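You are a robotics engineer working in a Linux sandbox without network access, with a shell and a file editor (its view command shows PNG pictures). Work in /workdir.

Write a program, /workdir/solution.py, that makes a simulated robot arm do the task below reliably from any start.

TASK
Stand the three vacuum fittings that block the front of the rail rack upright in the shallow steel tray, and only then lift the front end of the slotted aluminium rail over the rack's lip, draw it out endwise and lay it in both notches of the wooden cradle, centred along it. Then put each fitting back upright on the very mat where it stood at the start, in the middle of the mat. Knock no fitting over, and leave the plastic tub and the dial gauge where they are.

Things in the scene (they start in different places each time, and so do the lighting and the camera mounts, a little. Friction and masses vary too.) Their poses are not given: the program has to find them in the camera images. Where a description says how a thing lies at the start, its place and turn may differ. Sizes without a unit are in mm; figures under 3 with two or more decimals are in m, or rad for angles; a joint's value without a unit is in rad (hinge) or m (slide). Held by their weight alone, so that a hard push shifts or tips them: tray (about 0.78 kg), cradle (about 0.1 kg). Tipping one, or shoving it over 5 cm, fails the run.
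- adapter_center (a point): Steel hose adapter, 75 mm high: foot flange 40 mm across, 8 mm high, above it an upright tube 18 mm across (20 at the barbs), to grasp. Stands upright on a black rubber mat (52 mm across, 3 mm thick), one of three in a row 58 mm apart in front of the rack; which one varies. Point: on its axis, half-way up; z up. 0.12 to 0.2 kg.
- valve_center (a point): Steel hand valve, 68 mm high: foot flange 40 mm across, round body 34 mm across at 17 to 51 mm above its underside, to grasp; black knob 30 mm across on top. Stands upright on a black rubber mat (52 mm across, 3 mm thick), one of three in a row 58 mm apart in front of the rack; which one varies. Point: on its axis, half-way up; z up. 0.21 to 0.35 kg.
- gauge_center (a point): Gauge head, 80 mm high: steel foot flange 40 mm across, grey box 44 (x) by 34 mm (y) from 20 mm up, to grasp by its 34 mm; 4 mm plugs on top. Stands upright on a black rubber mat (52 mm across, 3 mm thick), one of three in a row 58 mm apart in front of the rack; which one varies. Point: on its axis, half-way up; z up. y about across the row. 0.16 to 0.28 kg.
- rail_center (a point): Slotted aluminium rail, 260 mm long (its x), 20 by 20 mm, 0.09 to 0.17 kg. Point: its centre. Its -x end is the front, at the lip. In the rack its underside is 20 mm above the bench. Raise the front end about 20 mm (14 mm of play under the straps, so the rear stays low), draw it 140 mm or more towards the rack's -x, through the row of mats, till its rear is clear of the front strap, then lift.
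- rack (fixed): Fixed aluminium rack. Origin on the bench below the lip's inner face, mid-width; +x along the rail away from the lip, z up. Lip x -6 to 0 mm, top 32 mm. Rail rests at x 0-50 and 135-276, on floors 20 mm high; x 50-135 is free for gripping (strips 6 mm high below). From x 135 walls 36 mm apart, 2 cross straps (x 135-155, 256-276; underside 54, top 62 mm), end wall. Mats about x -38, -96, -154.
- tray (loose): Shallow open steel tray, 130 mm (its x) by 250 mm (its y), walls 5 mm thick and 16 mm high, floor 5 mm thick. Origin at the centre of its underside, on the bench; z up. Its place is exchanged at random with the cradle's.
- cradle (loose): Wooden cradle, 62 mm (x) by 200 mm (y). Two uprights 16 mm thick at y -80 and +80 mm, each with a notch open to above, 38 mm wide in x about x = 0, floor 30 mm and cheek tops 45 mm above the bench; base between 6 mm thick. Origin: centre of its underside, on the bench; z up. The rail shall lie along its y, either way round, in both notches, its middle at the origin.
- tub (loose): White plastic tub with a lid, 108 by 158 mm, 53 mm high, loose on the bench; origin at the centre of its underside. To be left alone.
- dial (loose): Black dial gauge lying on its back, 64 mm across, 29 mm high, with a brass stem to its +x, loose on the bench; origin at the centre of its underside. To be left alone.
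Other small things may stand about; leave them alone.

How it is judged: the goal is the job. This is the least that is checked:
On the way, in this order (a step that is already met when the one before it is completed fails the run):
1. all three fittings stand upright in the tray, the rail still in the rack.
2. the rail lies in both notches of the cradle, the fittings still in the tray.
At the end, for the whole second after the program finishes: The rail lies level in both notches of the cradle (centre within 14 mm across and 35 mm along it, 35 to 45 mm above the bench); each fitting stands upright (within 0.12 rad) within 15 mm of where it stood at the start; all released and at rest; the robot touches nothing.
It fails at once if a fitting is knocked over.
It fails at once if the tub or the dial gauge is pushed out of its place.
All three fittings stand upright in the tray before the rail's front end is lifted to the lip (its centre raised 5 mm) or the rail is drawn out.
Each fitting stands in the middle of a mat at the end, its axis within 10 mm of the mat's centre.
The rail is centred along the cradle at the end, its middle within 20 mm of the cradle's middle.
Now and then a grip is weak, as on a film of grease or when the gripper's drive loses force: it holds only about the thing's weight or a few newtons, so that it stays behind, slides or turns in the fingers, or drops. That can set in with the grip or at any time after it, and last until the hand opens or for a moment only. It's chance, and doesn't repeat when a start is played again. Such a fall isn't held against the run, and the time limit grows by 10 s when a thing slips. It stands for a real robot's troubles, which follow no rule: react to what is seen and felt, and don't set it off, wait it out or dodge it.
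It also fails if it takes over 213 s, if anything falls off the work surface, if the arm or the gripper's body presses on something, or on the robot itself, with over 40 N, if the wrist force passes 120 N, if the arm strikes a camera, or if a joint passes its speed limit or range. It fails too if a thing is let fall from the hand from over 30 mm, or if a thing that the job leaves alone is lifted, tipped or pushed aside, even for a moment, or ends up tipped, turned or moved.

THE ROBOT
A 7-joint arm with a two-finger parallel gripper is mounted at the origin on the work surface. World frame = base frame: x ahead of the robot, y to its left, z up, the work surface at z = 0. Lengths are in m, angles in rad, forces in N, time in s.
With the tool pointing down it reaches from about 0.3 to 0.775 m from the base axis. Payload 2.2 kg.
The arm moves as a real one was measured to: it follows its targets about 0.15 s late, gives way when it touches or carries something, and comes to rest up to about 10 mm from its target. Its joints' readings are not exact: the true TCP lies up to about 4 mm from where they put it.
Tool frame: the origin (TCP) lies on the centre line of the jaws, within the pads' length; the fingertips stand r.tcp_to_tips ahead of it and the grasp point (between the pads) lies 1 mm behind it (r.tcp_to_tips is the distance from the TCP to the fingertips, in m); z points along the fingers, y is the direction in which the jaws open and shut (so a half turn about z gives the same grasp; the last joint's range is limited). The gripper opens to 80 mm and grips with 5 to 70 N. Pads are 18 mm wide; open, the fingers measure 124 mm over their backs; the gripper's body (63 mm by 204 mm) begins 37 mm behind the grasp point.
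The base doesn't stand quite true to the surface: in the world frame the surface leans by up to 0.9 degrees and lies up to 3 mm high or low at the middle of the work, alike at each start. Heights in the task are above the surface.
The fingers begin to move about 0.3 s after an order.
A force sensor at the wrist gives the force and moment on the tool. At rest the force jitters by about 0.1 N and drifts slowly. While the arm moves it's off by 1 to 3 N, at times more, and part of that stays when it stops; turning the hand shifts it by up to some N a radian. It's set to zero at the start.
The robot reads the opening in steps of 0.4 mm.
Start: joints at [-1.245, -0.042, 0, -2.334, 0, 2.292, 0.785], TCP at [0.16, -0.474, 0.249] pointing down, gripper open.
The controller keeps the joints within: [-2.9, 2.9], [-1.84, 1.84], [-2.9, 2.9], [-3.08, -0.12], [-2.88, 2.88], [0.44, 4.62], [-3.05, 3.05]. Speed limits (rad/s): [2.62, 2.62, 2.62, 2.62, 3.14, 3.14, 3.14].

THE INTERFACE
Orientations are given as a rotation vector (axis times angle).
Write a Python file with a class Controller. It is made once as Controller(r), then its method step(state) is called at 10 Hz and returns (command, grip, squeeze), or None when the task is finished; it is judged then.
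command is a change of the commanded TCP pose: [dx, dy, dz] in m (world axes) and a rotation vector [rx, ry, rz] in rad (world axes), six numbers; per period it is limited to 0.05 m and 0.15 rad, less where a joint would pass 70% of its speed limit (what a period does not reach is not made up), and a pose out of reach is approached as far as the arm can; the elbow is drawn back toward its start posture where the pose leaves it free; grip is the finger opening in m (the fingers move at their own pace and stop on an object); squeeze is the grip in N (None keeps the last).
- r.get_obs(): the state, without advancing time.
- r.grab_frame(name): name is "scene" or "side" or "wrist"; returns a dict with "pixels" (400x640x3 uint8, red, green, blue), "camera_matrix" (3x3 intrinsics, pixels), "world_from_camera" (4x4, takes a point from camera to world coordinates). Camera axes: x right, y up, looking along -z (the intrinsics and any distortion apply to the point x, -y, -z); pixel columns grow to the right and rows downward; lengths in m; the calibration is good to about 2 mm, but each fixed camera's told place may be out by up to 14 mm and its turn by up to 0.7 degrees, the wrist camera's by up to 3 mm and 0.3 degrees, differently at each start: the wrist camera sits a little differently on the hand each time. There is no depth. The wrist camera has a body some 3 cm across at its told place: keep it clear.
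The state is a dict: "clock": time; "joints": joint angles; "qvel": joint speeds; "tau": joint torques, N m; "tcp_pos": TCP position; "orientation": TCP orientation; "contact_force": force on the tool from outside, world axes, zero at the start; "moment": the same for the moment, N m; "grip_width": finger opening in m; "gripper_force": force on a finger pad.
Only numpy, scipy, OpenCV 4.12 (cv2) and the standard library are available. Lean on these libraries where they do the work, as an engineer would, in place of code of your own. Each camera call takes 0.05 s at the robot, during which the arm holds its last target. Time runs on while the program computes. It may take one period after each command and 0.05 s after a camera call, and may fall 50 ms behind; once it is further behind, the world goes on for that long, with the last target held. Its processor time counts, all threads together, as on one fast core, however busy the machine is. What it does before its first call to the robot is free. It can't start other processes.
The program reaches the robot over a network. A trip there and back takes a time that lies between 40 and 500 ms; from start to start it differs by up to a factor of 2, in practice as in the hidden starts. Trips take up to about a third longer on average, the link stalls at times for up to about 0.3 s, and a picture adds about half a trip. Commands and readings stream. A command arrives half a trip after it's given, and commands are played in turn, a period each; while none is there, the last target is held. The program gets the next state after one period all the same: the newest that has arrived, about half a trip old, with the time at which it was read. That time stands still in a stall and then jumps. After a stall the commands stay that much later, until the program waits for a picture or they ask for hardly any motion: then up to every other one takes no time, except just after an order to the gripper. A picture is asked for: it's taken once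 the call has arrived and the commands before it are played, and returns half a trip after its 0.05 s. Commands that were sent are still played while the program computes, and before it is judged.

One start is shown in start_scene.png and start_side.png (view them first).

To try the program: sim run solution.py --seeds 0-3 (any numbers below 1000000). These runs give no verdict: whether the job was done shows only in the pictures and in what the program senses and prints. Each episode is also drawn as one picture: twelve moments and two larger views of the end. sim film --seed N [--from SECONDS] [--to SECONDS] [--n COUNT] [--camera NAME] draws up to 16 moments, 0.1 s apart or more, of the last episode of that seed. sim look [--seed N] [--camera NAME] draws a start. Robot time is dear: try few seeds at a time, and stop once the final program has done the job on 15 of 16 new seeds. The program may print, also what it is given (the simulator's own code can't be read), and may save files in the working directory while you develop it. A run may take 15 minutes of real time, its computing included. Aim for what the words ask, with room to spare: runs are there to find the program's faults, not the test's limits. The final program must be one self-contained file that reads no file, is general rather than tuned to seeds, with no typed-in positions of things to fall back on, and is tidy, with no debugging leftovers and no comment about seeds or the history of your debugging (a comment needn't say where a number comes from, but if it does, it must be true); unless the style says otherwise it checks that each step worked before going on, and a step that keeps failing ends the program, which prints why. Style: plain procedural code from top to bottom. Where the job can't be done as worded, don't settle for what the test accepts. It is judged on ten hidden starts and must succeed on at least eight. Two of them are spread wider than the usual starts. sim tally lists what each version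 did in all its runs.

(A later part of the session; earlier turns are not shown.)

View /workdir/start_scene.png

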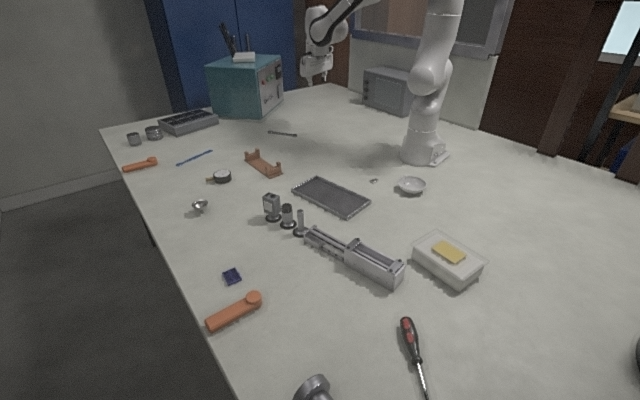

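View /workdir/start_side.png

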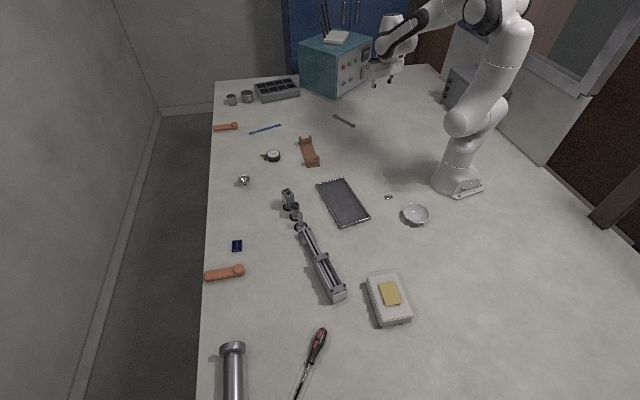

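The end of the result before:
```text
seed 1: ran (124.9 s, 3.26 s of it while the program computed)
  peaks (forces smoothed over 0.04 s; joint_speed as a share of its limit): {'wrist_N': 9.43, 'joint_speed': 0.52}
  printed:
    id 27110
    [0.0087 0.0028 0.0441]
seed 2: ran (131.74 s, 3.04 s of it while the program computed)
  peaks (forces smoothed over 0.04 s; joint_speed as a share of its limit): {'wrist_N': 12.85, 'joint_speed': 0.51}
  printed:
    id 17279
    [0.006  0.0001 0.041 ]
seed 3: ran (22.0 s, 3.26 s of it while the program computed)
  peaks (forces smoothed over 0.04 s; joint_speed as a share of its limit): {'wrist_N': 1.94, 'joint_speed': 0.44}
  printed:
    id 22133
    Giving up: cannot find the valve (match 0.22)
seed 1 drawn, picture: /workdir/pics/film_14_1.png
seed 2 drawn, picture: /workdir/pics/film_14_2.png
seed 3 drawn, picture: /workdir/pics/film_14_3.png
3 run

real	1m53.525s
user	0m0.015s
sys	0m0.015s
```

```bash
cd /workdir; for i in 22133 27110 17279; do python3 ld.py $i fits; done; python3 ld.py 27110 ph 18 90; python3 ld.py 27110 pics 60 85; cp m.png m2.png; python3 ld.py 22133 pics 9 125
```

View /workdir/m.png

View /workdir/m2.png

```text
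11.8 refine ['red'] 154 [ 389.3 -387.6   -5.  1669.7    0. ] 0.7
11.8 refine ['red'] 154 [ 389.3 -387.6   -5.1 1669.5    0. ] 0.7
11.8 refine ['red'] 154 [ 389.3 -387.6   -5.1 1669.4    0. ] 0.7
17.9 refine ['grey'] 192 [ 556.8  100.6    2.1 1650.     0. ] 0.55
17.9 refine ['grey'] 192 [ 556.8  100.6    2.  1649.6    0. ] 0.55
17.9 refine ['grey'] 192 [ 556.1  100.5    2.5 1646.9    0. ] 0.56
17.9 refine [] 48 [ 560.6   62.5    0.1 1646.9    0. ] 0.71
17.9 refine [] 48 [ 560.     3.9   -0.7 1646.9    0. ] 0.44
17.9 refine [] 48 [ 568.6  -53.3   -5.3 1646.9    0. ] 0.66
20.1 refine ['grey'] 224 [ 420.3   75.    -2.  1751.5    0. ] 0.58
20.1 refine ['grey'] 224 [ 420.4   76.7    2.1 1742.6    0. ] 0.64
20.1 refine ['grey'] 224 [ 420.2   76.7    2.1 1743.7    0. ] 0.64
20.1 refine [] 48 [ 560.6   62.6   -0.3 1646.9    0. ] 0.71
20.1 refine [] 48 [ 560.     4.    -1.  1646.9    0. ] 0.44
20.1 refine [] 48 [ 568.6  -52.9   -1.8 1646.9    0. ] 0.65
20.1 fit_fitting ['gauge'] None [ 565.2   58.5    2.7 1677.6    0. ] 0.24
20.1 fit_fitting ['adapter'] None [ 560.6   61.7    2.7 1646.9    0. ] 0.58
20.1 fit_fitting ['valve'] None [ 558.1   54.7    2.7 1646.9    0. ] 0.2
20.1 fit_fitting ['gauge'] None [ 558.5    4.3    2.  1832.6    0. ] 0.46
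20.1 fit_fitting ['adapter'] None [ 556.1    9.3    2.  1646.9    0. ] 0.29
20.1 fit_fitting ['valve'] None [ 558.7    8.5    2.  1646.9    0. ] 0.22
20.1 fit_fitting ['gauge'] None [ 571.8  -56.1    1.2 1639.6    0. ] 0.13
20.1 fit_fitting ['adapter'] None [ 565.3  -53.     1.2 1646.9    0. ] 0.21
20.1 fit_fitting ['valve'] None [ 568.6  -58.     1.2 1646.9    0. ] 0.22
{'rack': array([ 556.1,  100.5,    0.1, 1646.9,  -12.3]), 'tray': array([ 420.4,   76.7,    0.4, 1742.6,  -12.5]), 'cradle': array([ 389.3, -387.6,   -5.1, 1669.5,  -12.4]), 'plane': array([-3.7, 12.1,  1. ]), 'rail': array([ 545.6,  237.7,   31.8, 1646.9,  -12.3]), 'fittings': {'adapter': array([ 560.6,   61.7,    2.7, 1646.9,    0. ]), 'gauge': array([ 558.5,    4.3,    2. , 1832.6,    0. ]), 'valve': array([ 568.6,  -58. ,    1.2, 1646.9,    0. ])}, 'homes': {'adapter': array([ 560.6,   62.6,    2.7, 1646.9,    0. ]), 'gauge': array([ 560. ,    4. ,    2. , 1832.6,    0. ])}} [-0.5 -0.  -1.1]
11.4 refine ['red'] 154 [ 482.2 -384.6   -4.7 1520.9    0. ] 0.7
11.4 refine ['red'] 154 [ 482.2 -384.6   -4.7 1521.7    0. ] 0.7
11.4 refine ['red'] 154 [ 482.2 -384.6   -4.7 1521.4    0. ] 0.7
16.9 refine ['grey'] 192 [ 682.7  -18.1    0.3 1453.2    0. ] 0.52
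16.9 refine ['grey'] 192 [ 682.7  -18.1    0.1 1453.3    0. ] 0.52
16.9 refine ['grey'] 192 [ 681.   -17.9    0.1 1447.     0. ] 0.53
16.9 refine [] 48 [ 681.2  -55.    -2.9 1447.     0. ] 0.78
16.9 refine [] 48 [ 671.9 -114.8    0.4 1447.     0. ] 0.68
16.9 refine [] 48 [ 657.6 -172.1    0.6 1447.     0. ] 0.5
19.1 refine ['grey'] 224 [ 533.4   65.5   -1.6 1558.6    0. ] 0.59
19.1 refine ['grey'] 224 [ 533.4   65.5   -1.5 1558.7    0. ] 0.59
19.1 refine ['grey'] 224 [ 533.5   67.7    2.4 1562.7    0. ] 0.55
19.1 refine [] 48 [ 681.1  -55.3   -1.1 1447.     0. ] 0.77
19.1 refine [] 48 [ 671.9 -114.7   -1.4 1447.     0. ] 0.67
19.1 refine [] 48 [ 657.3 -172.7   -1.8 1447.     0. ] 0.49
19.1 fit_fitting ['gauge'] None [ 683.   -54.     1.9 1630.8    0. ] 0.15
19.1 fit_fitting ['adapter'] None [ 680.6  -55.     1.9 1447.     0. ] 0.52
19.1 fit_fitting ['valve'] None [ 682.2  -53.     1.9 1447.     0. ] 0.23
19.1 fit_fitting ['gauge'] None [ 672.7 -120.4    1.6 1367.8    0. ] 0.16
19.1 fit_fitting ['adapter'] None [ 672.4 -109.4    1.6 1447.     0. ] 0.25
19.1 fit_fitting ['valve'] None [ 670.9 -115.1    1.6 1447.     0. ] 0.4
19.1 fit_fitting ['gauge'] None [ 655.9 -173.1    1.2 1345.     0. ] 0.4
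19.1 fit_fitting ['adapter'] None [ 657.9 -167.4    1.2 1447.     0. ] 0.3
19.1 fit_fitting ['valve'] None [ 653.6 -166.1    1.2 1447.     0. ] 0.27
32.0 fit_fitting ['gauge'] None [ 537.   136.4    4.  1564.3    0. ] 0.41
43.7 fit_fitting ['adapter'] None [ 523.6   -6.     3.2 1557.8    0. ] 0.37
56.4 fit_fitting ['valve'] None [ 535.9   66.9    3.6 1559.6    0. ] 0.43
59.2 refine [] 298 [ 695.2  112.2   36.  1438.7  -38.9] 0.67
79.9 refine [] 298 [ 479.9 -376.    40.  1526.7  -15.7] 0.8
95.7 fit_fitting ['valve'] None [ 671.8 -113.4    1.6 1447.9    0. ] 0.4
109.2 fit_fitting ['adapter'] None [ 679.3  -54.1    1.9 1443.4    0. ] 0.58
123.3 fit_fitting ['gauge'] None [ 657.3 -171.3    1.2 1349.     0. ] 0.5
{'rack': array([ 681. ,  -17.9,   -0.9, 1447. ,   -6. ]), 'tray': array([ 533.4,   65.5,   -1.4, 1558.6,   -5.3]), 'cradle': array([ 482.2, -384.6,   -4.1, 1521.7,   -5.6]), 'plane': array([ 6.6,  5.2, -5.3]), 'rail': array([ 479.9, -376. ,   40. , 1526.7,  -15.7]), 'fittings': {'adapter': array([ 679.3,  -54.1,    1.9, 1443.4,    0. ]), 'valve': array([ 671.8, -113.4,    1.6, 1447.9,    0. ]), 'gauge': array([ 657.3, -171.3,    1.2, 1349. ,    0. ])}, 'homes': {'adapter': array([ 681.1,  -55.3,    1.9, 1447. ,    0. ]), 'valve': array([ 671.9, -114.7,    1.6, 1447. ,    0. ]), 'gauge': array([ 657.3, -172.7,    1.2, 1345. ,    0. ])}} [1.8 1.3 0.4]
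11.5 refine ['red'] 154 [ 399.5 -398.1   -5.7 1609.5    0. ] 0.77
11.5 refine ['red'] 154 [ 399.5 -398.1   -5.7 1609.7    0. ] 0.77
11.5 refine ['red'] 154 [ 399.5 -398.1   -5.7 1609.5    0. ] 0.77
17.4 refine ['grey'] 192 [ 693.9   39.1    2.  1522.8    0. ] 0.58
17.4 refine ['grey'] 192 [ 694.1   39.1    2.1 1523.6    0. ] 0.58
17.4 refine ['grey'] 192 [ 693.7   39.1    2.2 1522.3    0. ] 0.58
17.4 refine [] 48 [ 686.9    1.4   -0.2 1523.6    0. ] 0.53
17.4 refine [] 48 [ 693.1  -59.2   -3.5 1523.6    0. ] 0.77
17.4 refine [] 48 [ 692.7 -115.3   -1.5 1523.6    0. ] 0.76
19.9 refine ['grey'] 224 [ 484.4  142.    -3.4 1709.2    0. ] 0.62
19.9 refine ['grey'] 224 [ 483.4  141.3   -0.4 1709.     0. ] 0.61
19.9 refine ['grey'] 224 [ 483.4  141.3   -0.2 1709.4    0. ] 0.61
19.9 refine [] 48 [ 686.8    1.4   -0.6 1523.6    0. ] 0.53
19.9 refine [] 48 [ 693.   -58.9   -1.1 1523.6    0. ] 0.77
19.9 refine [] 48 [ 692.7 -115.3   -1.6 1523.6    0. ] 0.76
19.9 fit_fitting ['gauge'] None [ 687.4    2.5    2.4 1480.1    0. ] 0.51
19.9 fit_fitting ['adapter'] None [ 688.3    9.5    2.4 1523.6    0. ] 0.26
19.9 fit_fitting ['valve'] None [ 683.7   12.4    2.4 1523.6    0. ] 0.21
19.9 fit_fitting ['gauge'] None [ 690.   -59.6    1.9 1496.2    0. ] 0.18
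19.9 fit_fitting ['adapter'] None [ 693.2  -58.3    1.9 1523.6    0. ] 0.47
19.9 fit_fitting ['valve'] None [ 687.4  -65.1    1.9 1523.6    0. ] 0.21
19.9 fit_fitting ['gauge'] None [ 688.9 -105.5    1.4 1599.2    0. ] 0.22
19.9 fit_fitting ['adapter'] None [ 697.8 -114.4    1.4 1523.6    0. ] 0.27
19.9 fit_fitting ['valve'] None [ 690.9 -117.2    1.4 1523.6    0. ] 0.37
33.8 fit_fitting ['gauge'] None [ 478.6  211.2    5.  1669.3    0. ] 0.42
47.5 fit_fitting ['adapter'] None [ 489.4  141.9    4.4 1709.     0. ] 0.32
60.0 fit_fitting ['valve'] None [ 496.6   72.8    3.9 1705.8    0. ] 0.33
63.0 refine [] 298 [ 698.9  171.5   32.2 1509.8  -13.3] 0.67
84.2 refine [] 298 [ 399.2 -392.5   35.3 1619.6   -8.8] 0.81
98.8 fit_fitting ['valve'] None [ 690.9 -115.5    1.4 1523.1    0. ] 0.39
114.4 fit_fitting ['adapter'] None [ 691.4  -55.5    1.9 1521.9    0. ] 0.53
130.1 fit_fitting ['gauge'] None [ 685.1    6.     2.4 1513.4    0. ] 0.62
{'rack': array([ 694.1,   39.1,   -0.2, 1523.6,   -8.9]), 'tray': array([ 484.4,  142. ,   -0.6, 1709.2,   -7.7]), 'cradle': array([ 399.5, -398.1,   -5.7, 1609.7,   -8.4]), 'plane': array([ 5.8,  8.6, -4.6]), 'rail': array([ 399.2, -392.5,   35.3, 1619.6,   -8.8]), 'fittings': {'gauge': array([ 685.1,    6. ,    2.4, 1513.4,    0. ]), 'adapter': array([ 691.4,  -55.5,    1.9, 1521.9,    0. ]), 'valve': array([ 690.9, -115.5,    1.4, 1523.1,    0. ])}, 'homes': {'gauge': array([ 686.8,    1.4,    2.4, 1480.1,    0. ]), 'adapter': array([ 693. ,  -58.9,    1.9, 1523.6,    0. ]), 'valve': array([ 692.7, -115.3,    1.4, 1523.6,    0. ])}} [-0.9  1.8  0.7]
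18.7 inspect/look_down/move [568.5  -7.4 243. ] e [-29.3  36.2  16.2  -6.1 -20.    1. ] F [-1.3  1.1  1.5] M [-438.   74.   45.] w80.1 g0.0
19.0 inspect/look_down/wait [537.3  31.3 260.1] e [  1.9  -2.5  -0.9   5.9 -11.5 -13.1] F [-2.2  3.6  0.5] M [-399.  103.   60.] w80.1 g0.0
20.8 fitting/grasp/move [ 626.8 -137.9  150.2] e [ 29.1 -35.2 -25.2 -75.6  18.7 -38.5] F [-0.8  2.1 -0.6] M [-181.   71.   32.] w63.9 g0.0
21.0 fitting/grasp/settle [ 647.1 -167.6  127. ] e [  8.8  -5.4  -2.  -30.   11.8  -7.7] F [-0.9  1.5 -1. ] M [-168.   43.   32.] w63.9 g0.0
22.2 fitting/grasp/move [ 651.9 -172.5   76.2] e [  4.   -0.6 -19.   -4.3 -12.9  -3. ] F [-0.6  3.2 -0.1] M [-9. 53. 37.] w63.9 g0.0
22.4 fitting/grasp/settle [ 654.2 -173.4   62.7] e [ 1.7  0.3 -5.5 -0.  -6.9 -0.1] F [-1.8  2.8 -0.3] M [-11.  57.  40.] w63.9 g0.0
23.4 fitting/grasp/work_fingers [ 657.5 -174.3   57.2] e [-2.   0.6  1.4  1.1  0.7  1.2] F [-0.4  2.6 -0.5] M [-36. -99.  34.] w33.6 g49.6
24.2 fitting/move [ 656.4 -176.5   63.9] e [-0.6  3.1 19.7  6.9 -4.5  5.9] F [-1.1  2.7 -1.5] M [-19.  67.  42.] w33.6 g49.6
24.4 fitting/settle [ 656.6 -175.7   78.3] e [-0.8  2.4  5.3  4.2 -3.6  5.8] F [-0.5  2.5 -1.9] M [-9. 46. 36.] w33.6 g49.6
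27.2 fitting/move [541.9  88.   84.1] e [-7.6 49.1 -0.5  3.7 -1.6 35.6] F [-0.9  1.8 -1.9] M [-139.   29.   38.] w33.6 g49.6
28.1 fitting/settle [532.5 139.1  85.1] e [ 1.8 -1.9 -1.5  2.2  0.9  2.2] F [-1.2  2.9 -2. ] M [ 9. 71. 35.] w33.6 g49.6
29.5 fitting/set_down [537.  137.2  63.3] e [-2.7 -0.  -8.5  2.4  2.1 -0.2] F [-2.   2.5  1.1] M [-92. 144.  33.] w33.6 g49.6
30.3 fitting/let_go/work_fingers [538.  135.1  63. ] e [-0.8  2.3  0.3  0.7  5.4  5.3] F [-1.3  2.5  0.5] M [-24.  69.  40.] w58.6 g0.0
31.6 fitting/look_down/move [538.  126.7 134.6] e [ -1.   -6.5  24.6 191.   -9.6   4.8] F [-0.5  3.2 -1.5] M [-153.   66.   35.] w63.9 g0.0
31.9 fitting/look_down/wait [540.2 110.7 156.3] e [-3.2  9.5  2.9 28.1  7.9  9.6] F [-1.1  1.1  1.5] M [-523.   77.   36.] w63.9 g0.0
33.3 fitting/grasp/move [648.  -22.2 136.2] e [ 32.6 -32.8 -11.2 -80.6  20.4 -27.4] F [0.7 2.2 1.1] M [-186.   48.   29.] w48.0 g0.0
33.5 fitting/grasp/settle [672.6 -50.1 127.8] e [  8.   -4.9  -2.8 -27.6   9.4  -7.9] F [-1.1  2.1  0.5] M [-181.    7.   30.] w48.0 g0.0
34.8 fitting/grasp/move [678.5 -54.5  69.4] e [  2.1  -0.5 -17.4   4.   -0.7  -4.2] F [-1.5  2.  -0. ] M [ 1. 60. 35.] w48.0 g0.0
35.0 fitting/grasp/settle [680.2 -55.1  55.6] e [ 0.4  0.1 -3.6  5.3  0.7 -1.4] F [-1.3  1.8  0.3] M [ 3. 70. 33.] w48.0 g0.0
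36.0 fitting/grasp/work_fingers [682.3 -55.9  50.3] e [-1.1  0.6  1.3 -4.4  3.3 -1.1] F [-0.8  2.6  0.5] M [  -8. -108.   34.] w17.0 g49.8
36.8 fitting/move [682.5 -57.   56.4] e [-1.9  1.8 21.2 -1.7  3.1  1.8] F [-0.9  2.7 -2.9] M [-42.  74.  33.] w17.0 g49.9
37.0 fitting/settle [682.5 -56.2  72.2] e [-2.   1.   5.3 -5.6  3.   1.9] F [-1.4  2.8 -0.9] M [-28.  46.  36.] w17.0 g49.9
38.6 fitting/move [549.4 -19.   79.3] e [-30.9  12.4  -1.7   5.   -1.3  46.2] F [-0.9  2.5 -2.7] M [-6. 62. 34.] w17.0 g49.9
40.1 fitting/settle [516.8  -6.6  80.8] e [ 1.7 -0.  -3.2  5.9 12.8 -7.7] F [-2.   2.6 -1.8] M [-1. 92. 37.] w17.0 g49.9
41.1 fitting/set_down [524.1  -8.   54. ] e [ -5.6   1.4  -1.6   2.3 -16.5  -0.4] F [-1.2  2.8 -1.4] M [-12.  16.  38.] w17.0 g49.9
41.9 fitting/let_go/work_fingers [523.8  -8.   53.1] e [  0.1   0.    0.1  -1.  -17.9   1.7] F [-1.4  2.7  0.4] M [-17.  30.  41.] w42.0 g0.0
43.3 fitting/look_down/move [523.  -23.7 137.1] e [  0.7  -1.4  22.1 189.9 -10.8  13.2] F [-1.9  4.  -0.5] M [-202.   56.   39.] w48.0 g0.0
43.6 fitting/look_down/wait [523.5 -34.7 158.9] e [ 0.3  9.6  0.3 27.6 -9.3  9.7] F [-1.6  1.2  1.2] M [-492.   44.   39.] w48.0 g0.0
44.8 fitting/grasp/move [623.4 -88.5 140.6] e [  47.4  -26.6  -15.6 -112.    40.9  -37.7] F [0.7 1.5 0.8] M [-237.   44.   24.] w63.9 g0.0
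45.0 fitting/grasp/settle [ 659.6 -108.1  127.3] e [ 11.3  -7.   -2.3 -44.9  21.6 -13.4] F [ 0.3  1.8 -1.7] M [-148.  -11.   28.] w63.9 g0.0
46.5 fitting/grasp/move [ 669.7 -116.9   58.1] e [  1.2   1.8 -17.5   7.3  -0.2   1.1] F [-2.   3.2  1. ] M [-3. 59. 29.] w63.9 g0.0
46.7 fitting/grasp/settle [ 671.2 -116.7   46.5] e [-0.3  1.5 -5.9  8.3 -0.1  2.2] F [-0.7  2.8 -0.5] M [ 7. 72. 31.] w63.9 g0.0
47.7 fitting/grasp/work_fingers [ 673.3 -116.9   40.4] e [-1.1  0.7  1.  -2.2  3.2  2.1] F [-2.3  2.7  2.7] M [ 32. 345.  48.] w33.3 g50.0
48.5 fitting/move [ 672.6 -117.7   44.5] e [-1.8  2.3 22.1  1.2  1.2  9.1] F [-1.3  3.  -3. ] M [-34.  85.  35.] w33.3 g50.0
48.7 fitting/settle [ 672.9 -116.8   58.6] e [-2.   1.4  8.  -3.5  1.6  9.6] F [-0.7  1.8 -2.6] M [-30.  57.  33.] w33.3 g50.0
51.1 fitting/move [579.5  68.   60.7] e [-46.1  -2.7   5.9   1.2  -5.6  -2.7] F [-0.9  2.3 -2.9] M [-48. -26.  33.] w33.3 g50.0
52.3 fitting/settle [533.4  64.5  69.2] e [ 0.   0.8 -2.6  1.9  3.4 -2.2] F [-1.4  2.8 -2.9] M [-12.  71.  25.] w33.3 g50.0
53.7 fitting/set_down [535.5  66.   44.9] e [-2.1 -0.7 -8.9 -0.2  0.8 -1.1] F [-1.9  3.   0.9] M [-43. 181.  31.] w33.3 g50.0
54.5 fitting/let_go/work_fingers [536.2  65.   44.7] e [-0.4  0.9  0.1  0.5  4.1  1.5] F [-1.6  3.   0.3] M [-25.  79.  35.] w56.3 g0.0
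56.0 fitting/look_down/move [536.6  53.4 135. ] e [ -1.   -4.6  24.2 195.5  -2.3  11.5] F [-1.9  3.   0. ] M [-159.   27.   26.] w63.9 g0.0
56.3 fitting/look_down/wait [534.6  38.7 158.4] e [ 1.1 10.1  0.8 29.9 -4.  10.3] F [-2.1  1.   0.4] M [-485.   70.   42.] w63.9 g0.0
57.5 rail/find_rail/look_down/move [659.1  28.3 212. ] e [ 56.7  -9.6   7.2  -4.1  31.7 -35. ] F [-1.2  2.9  0.5] M [-491.   87.   25.] w63.9 g0.0
57.8 rail/find_rail/look_down/wait [712.   19.9 219.7] e [ 3.7 -1.2 -0.5 -7.6 12.4 -4.2] F [-0.  2.  1.] M [-510.   47.   13.] w63.9 g0.0
58.9 rail/find_rail/look_down/move [693.3 104.9 215.7] e [-22.3  40.3   3.5 -21.5 -12.8 -11.8] F [-0.3  3.2 -0.8] M [-450.   70.   38.] w63.9 g0.0
59.2 rail/find_rail/look_down/wait [671.  151.8 217.6] e [  0.1  -6.6   1.6 -12.   -6.5  -6.7] F [-1.   3.   0.8] M [-469.  143.   51.] w63.9 g0.0
60.3 rail/grasp/move [678.2 102.2 152.1] e [  13.6  -16.   -27.1 -110.9   -0.     0.9] F [-0.4  0.8 -1. ] M [-288.   69.   30.] w49.9 g0.0
60.5 rail/grasp/settle [685.5  89.3 125.5] e [  6.3  -3.1  -0.5 -39.7  -8.8   2.7] F [-1.6  1.5 -1.5] M [-189.   42.   36.] w49.9 g0.0
62.0 rail/grasp/move [690.9  86.2  57. ] e [  1.    0.1 -20.   -1.   -0.2  -5.2] F [-0.9  2.2 -0. ] M [-62.  69.  39.] w49.9 g0.0
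63.4 rail/grasp/settle [693.8  86.6  37.1] e [-2.  -0.3 -0.1  0.3  1.5  1. ] F [-1.5  2.6  0.1] M [-64.  75.  38.] w49.9 g0.0
64.4 rail/grasp/work_fingers [693.   86.   36.1] e [ 0.6  0.6  0.6  0.5 -0.5  0.6] F [-1.   2.5  0.3] M [-73.  92.  39.] w19.7 g50.0
65.6 rail/move [692.1  88.3  43.2] e [ -0.3  -2.    5.3 -40.4   3.5  -0.6] F [-0.7  2.7 -1.2] M [-63.  76.  37.] w19.7 g50.0
66.6 rail/settle [692.   85.9  46.4] e [-0.2  0.4  2.2 -9.3  1.7  0.8] F [-1.4  2.9 -1.2] M [-13.  66.  37.] w19.7 g50.0
69.4 rail/move [671.6 -63.7  53. ] e [ -1.5 -13.4   0.3   2.4  -2.   -1.5] F [-2.   2.  -1.8] M [13. 55. 42.] w19.7 g50.0
69.5 rail/settle [670.8 -70.2  53.2] e [-0.7 -6.9  0.1  2.3 -2.3 -1.4] F [-1.8  3.5 -1.5] M [22. 60. 38.] w19.7 g50.0
73.0 rail/move [ 501.4 -372.5   70.7] e [-20.5 -38.3  -5.    4.    8.7  10.8] F [-1.6  2.5 -1.3] M [-48.  87.  36.] w19.7 g50.0
74.4 rail/settle [ 483.3 -410.8   63.9] e [-2.4 -0.   1.9 -4.9 -0.8 -4.5] F [-1.   2.5 -1.1] M [-75.  67.  39.] w19.7 g50.0
75.7 rail/set_down [ 478.3 -408.4   42.7] e [ 2.7 -2.5 -7.5 -1.4  0.8 -2.6] F [-1.2  2.8  0.6] M [112.  71.  35.] w19.7 g50.0
76.5 rail/let_go/work_fingers [ 478.5 -408.5   41.4] e [-0.1  0.1  0.2  0.1  1.7 -0. ] F [-1.5  2.7  0.4] M [-9. 78. 38.] w43.8 g0.0
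78.2 rail/find_rail/look_down/move [ 489.4 -459.9  197.3] e [ 18.  -23.4  21.9 147.3 -16.2  11.5] F [-2.5  2.6 -0.4] M [-286.   80.   44.] w49.9 g0.0
78.5 rail/find_rail/look_down/wait [ 501.2 -483.6  219.9] e [  6.3   0.3  -0.7  28.4 -11.3   9. ] F [-0.4  1.3  2. ] M [-479.   57.   39.] w49.9 g0.0
79.5 rail/find_rail/look_down/move [ 490.4 -421.1  214.9] e [-37.1  60.6   4.2 -26.9 -15.  -21. ] F [0.1 2.8 2.1] M [-555.   -5.   30.] w49.9 g0.0
79.8 rail/find_rail/look_down/wait [ 458.  -363.5  219.5] e [ -4.6   2.9  -0.3 -14.1 -16.8 -24.4] F [-1.7  3.1  0.6] M [-403.  122.   68.] w49.9 g0.0
81.8 fitting/grasp/move [518.   25.6 137. ] e [ 17.9  41.3 -12.  -45.1  -4.7  -7.4] F [-0.4  4.4 -1.3] M [-34.  73.  46.] w63.9 g0.0
82.0 fitting/grasp/settle [528.4  66.  127.8] e [  7.5   0.9  -2.8 -22.6  -2.8  -8.2] F [-1.8  5.1  0.8] M [137.  37.  39.] w63.9 g0.0
83.4 fitting/grasp/move [534.5  66.3  66. ] e [  1.4   0.6 -23.5   3.   -2.1   0.8] F [-1.4  2.6 -0.2] M [-1. 62. 35.] w63.9 g0.0
85.0 fitting/grasp/settle [539.6  67.2  40.5] e [-3.7 -0.3  2.1  5.6  3.8  9. ] F [-1.   2.8  0.2] M [ 3. 68. 29.] w63.9 g0.0
86.0 fitting/grasp/work_fingers [538.   65.7  39.1] e [ 1.3  1.7  1.2  0.  -1.   8.1] F [-1.7  2.8  1. ] M [ 11. 171.  47.] w33.3 g50.0
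86.9 fitting/move [539.5  65.6  44.3] e [-3.6  1.3 22.3 -0.9  1.6  8.2] F [-1.1  2.2 -3.4] M [-4. 65. 41.] w33.3 g50.0
87.2 fitting/settle [538.6  64.7  64.1] e [-2.7  2.1  2.5  0.4  2.8 -0.5] F [-1.3  3.  -1.9] M [-15.  63.  37.] w33.3 g50.0
89.7 fitting/move [ 630.2 -109.4   72.7] e [41.7 -5.4 -6.1  1.9 -3.6 -0.2] F [-2.4  1.6 -2. ] M [  1. 101.  39.] w33.3 g50.0
```

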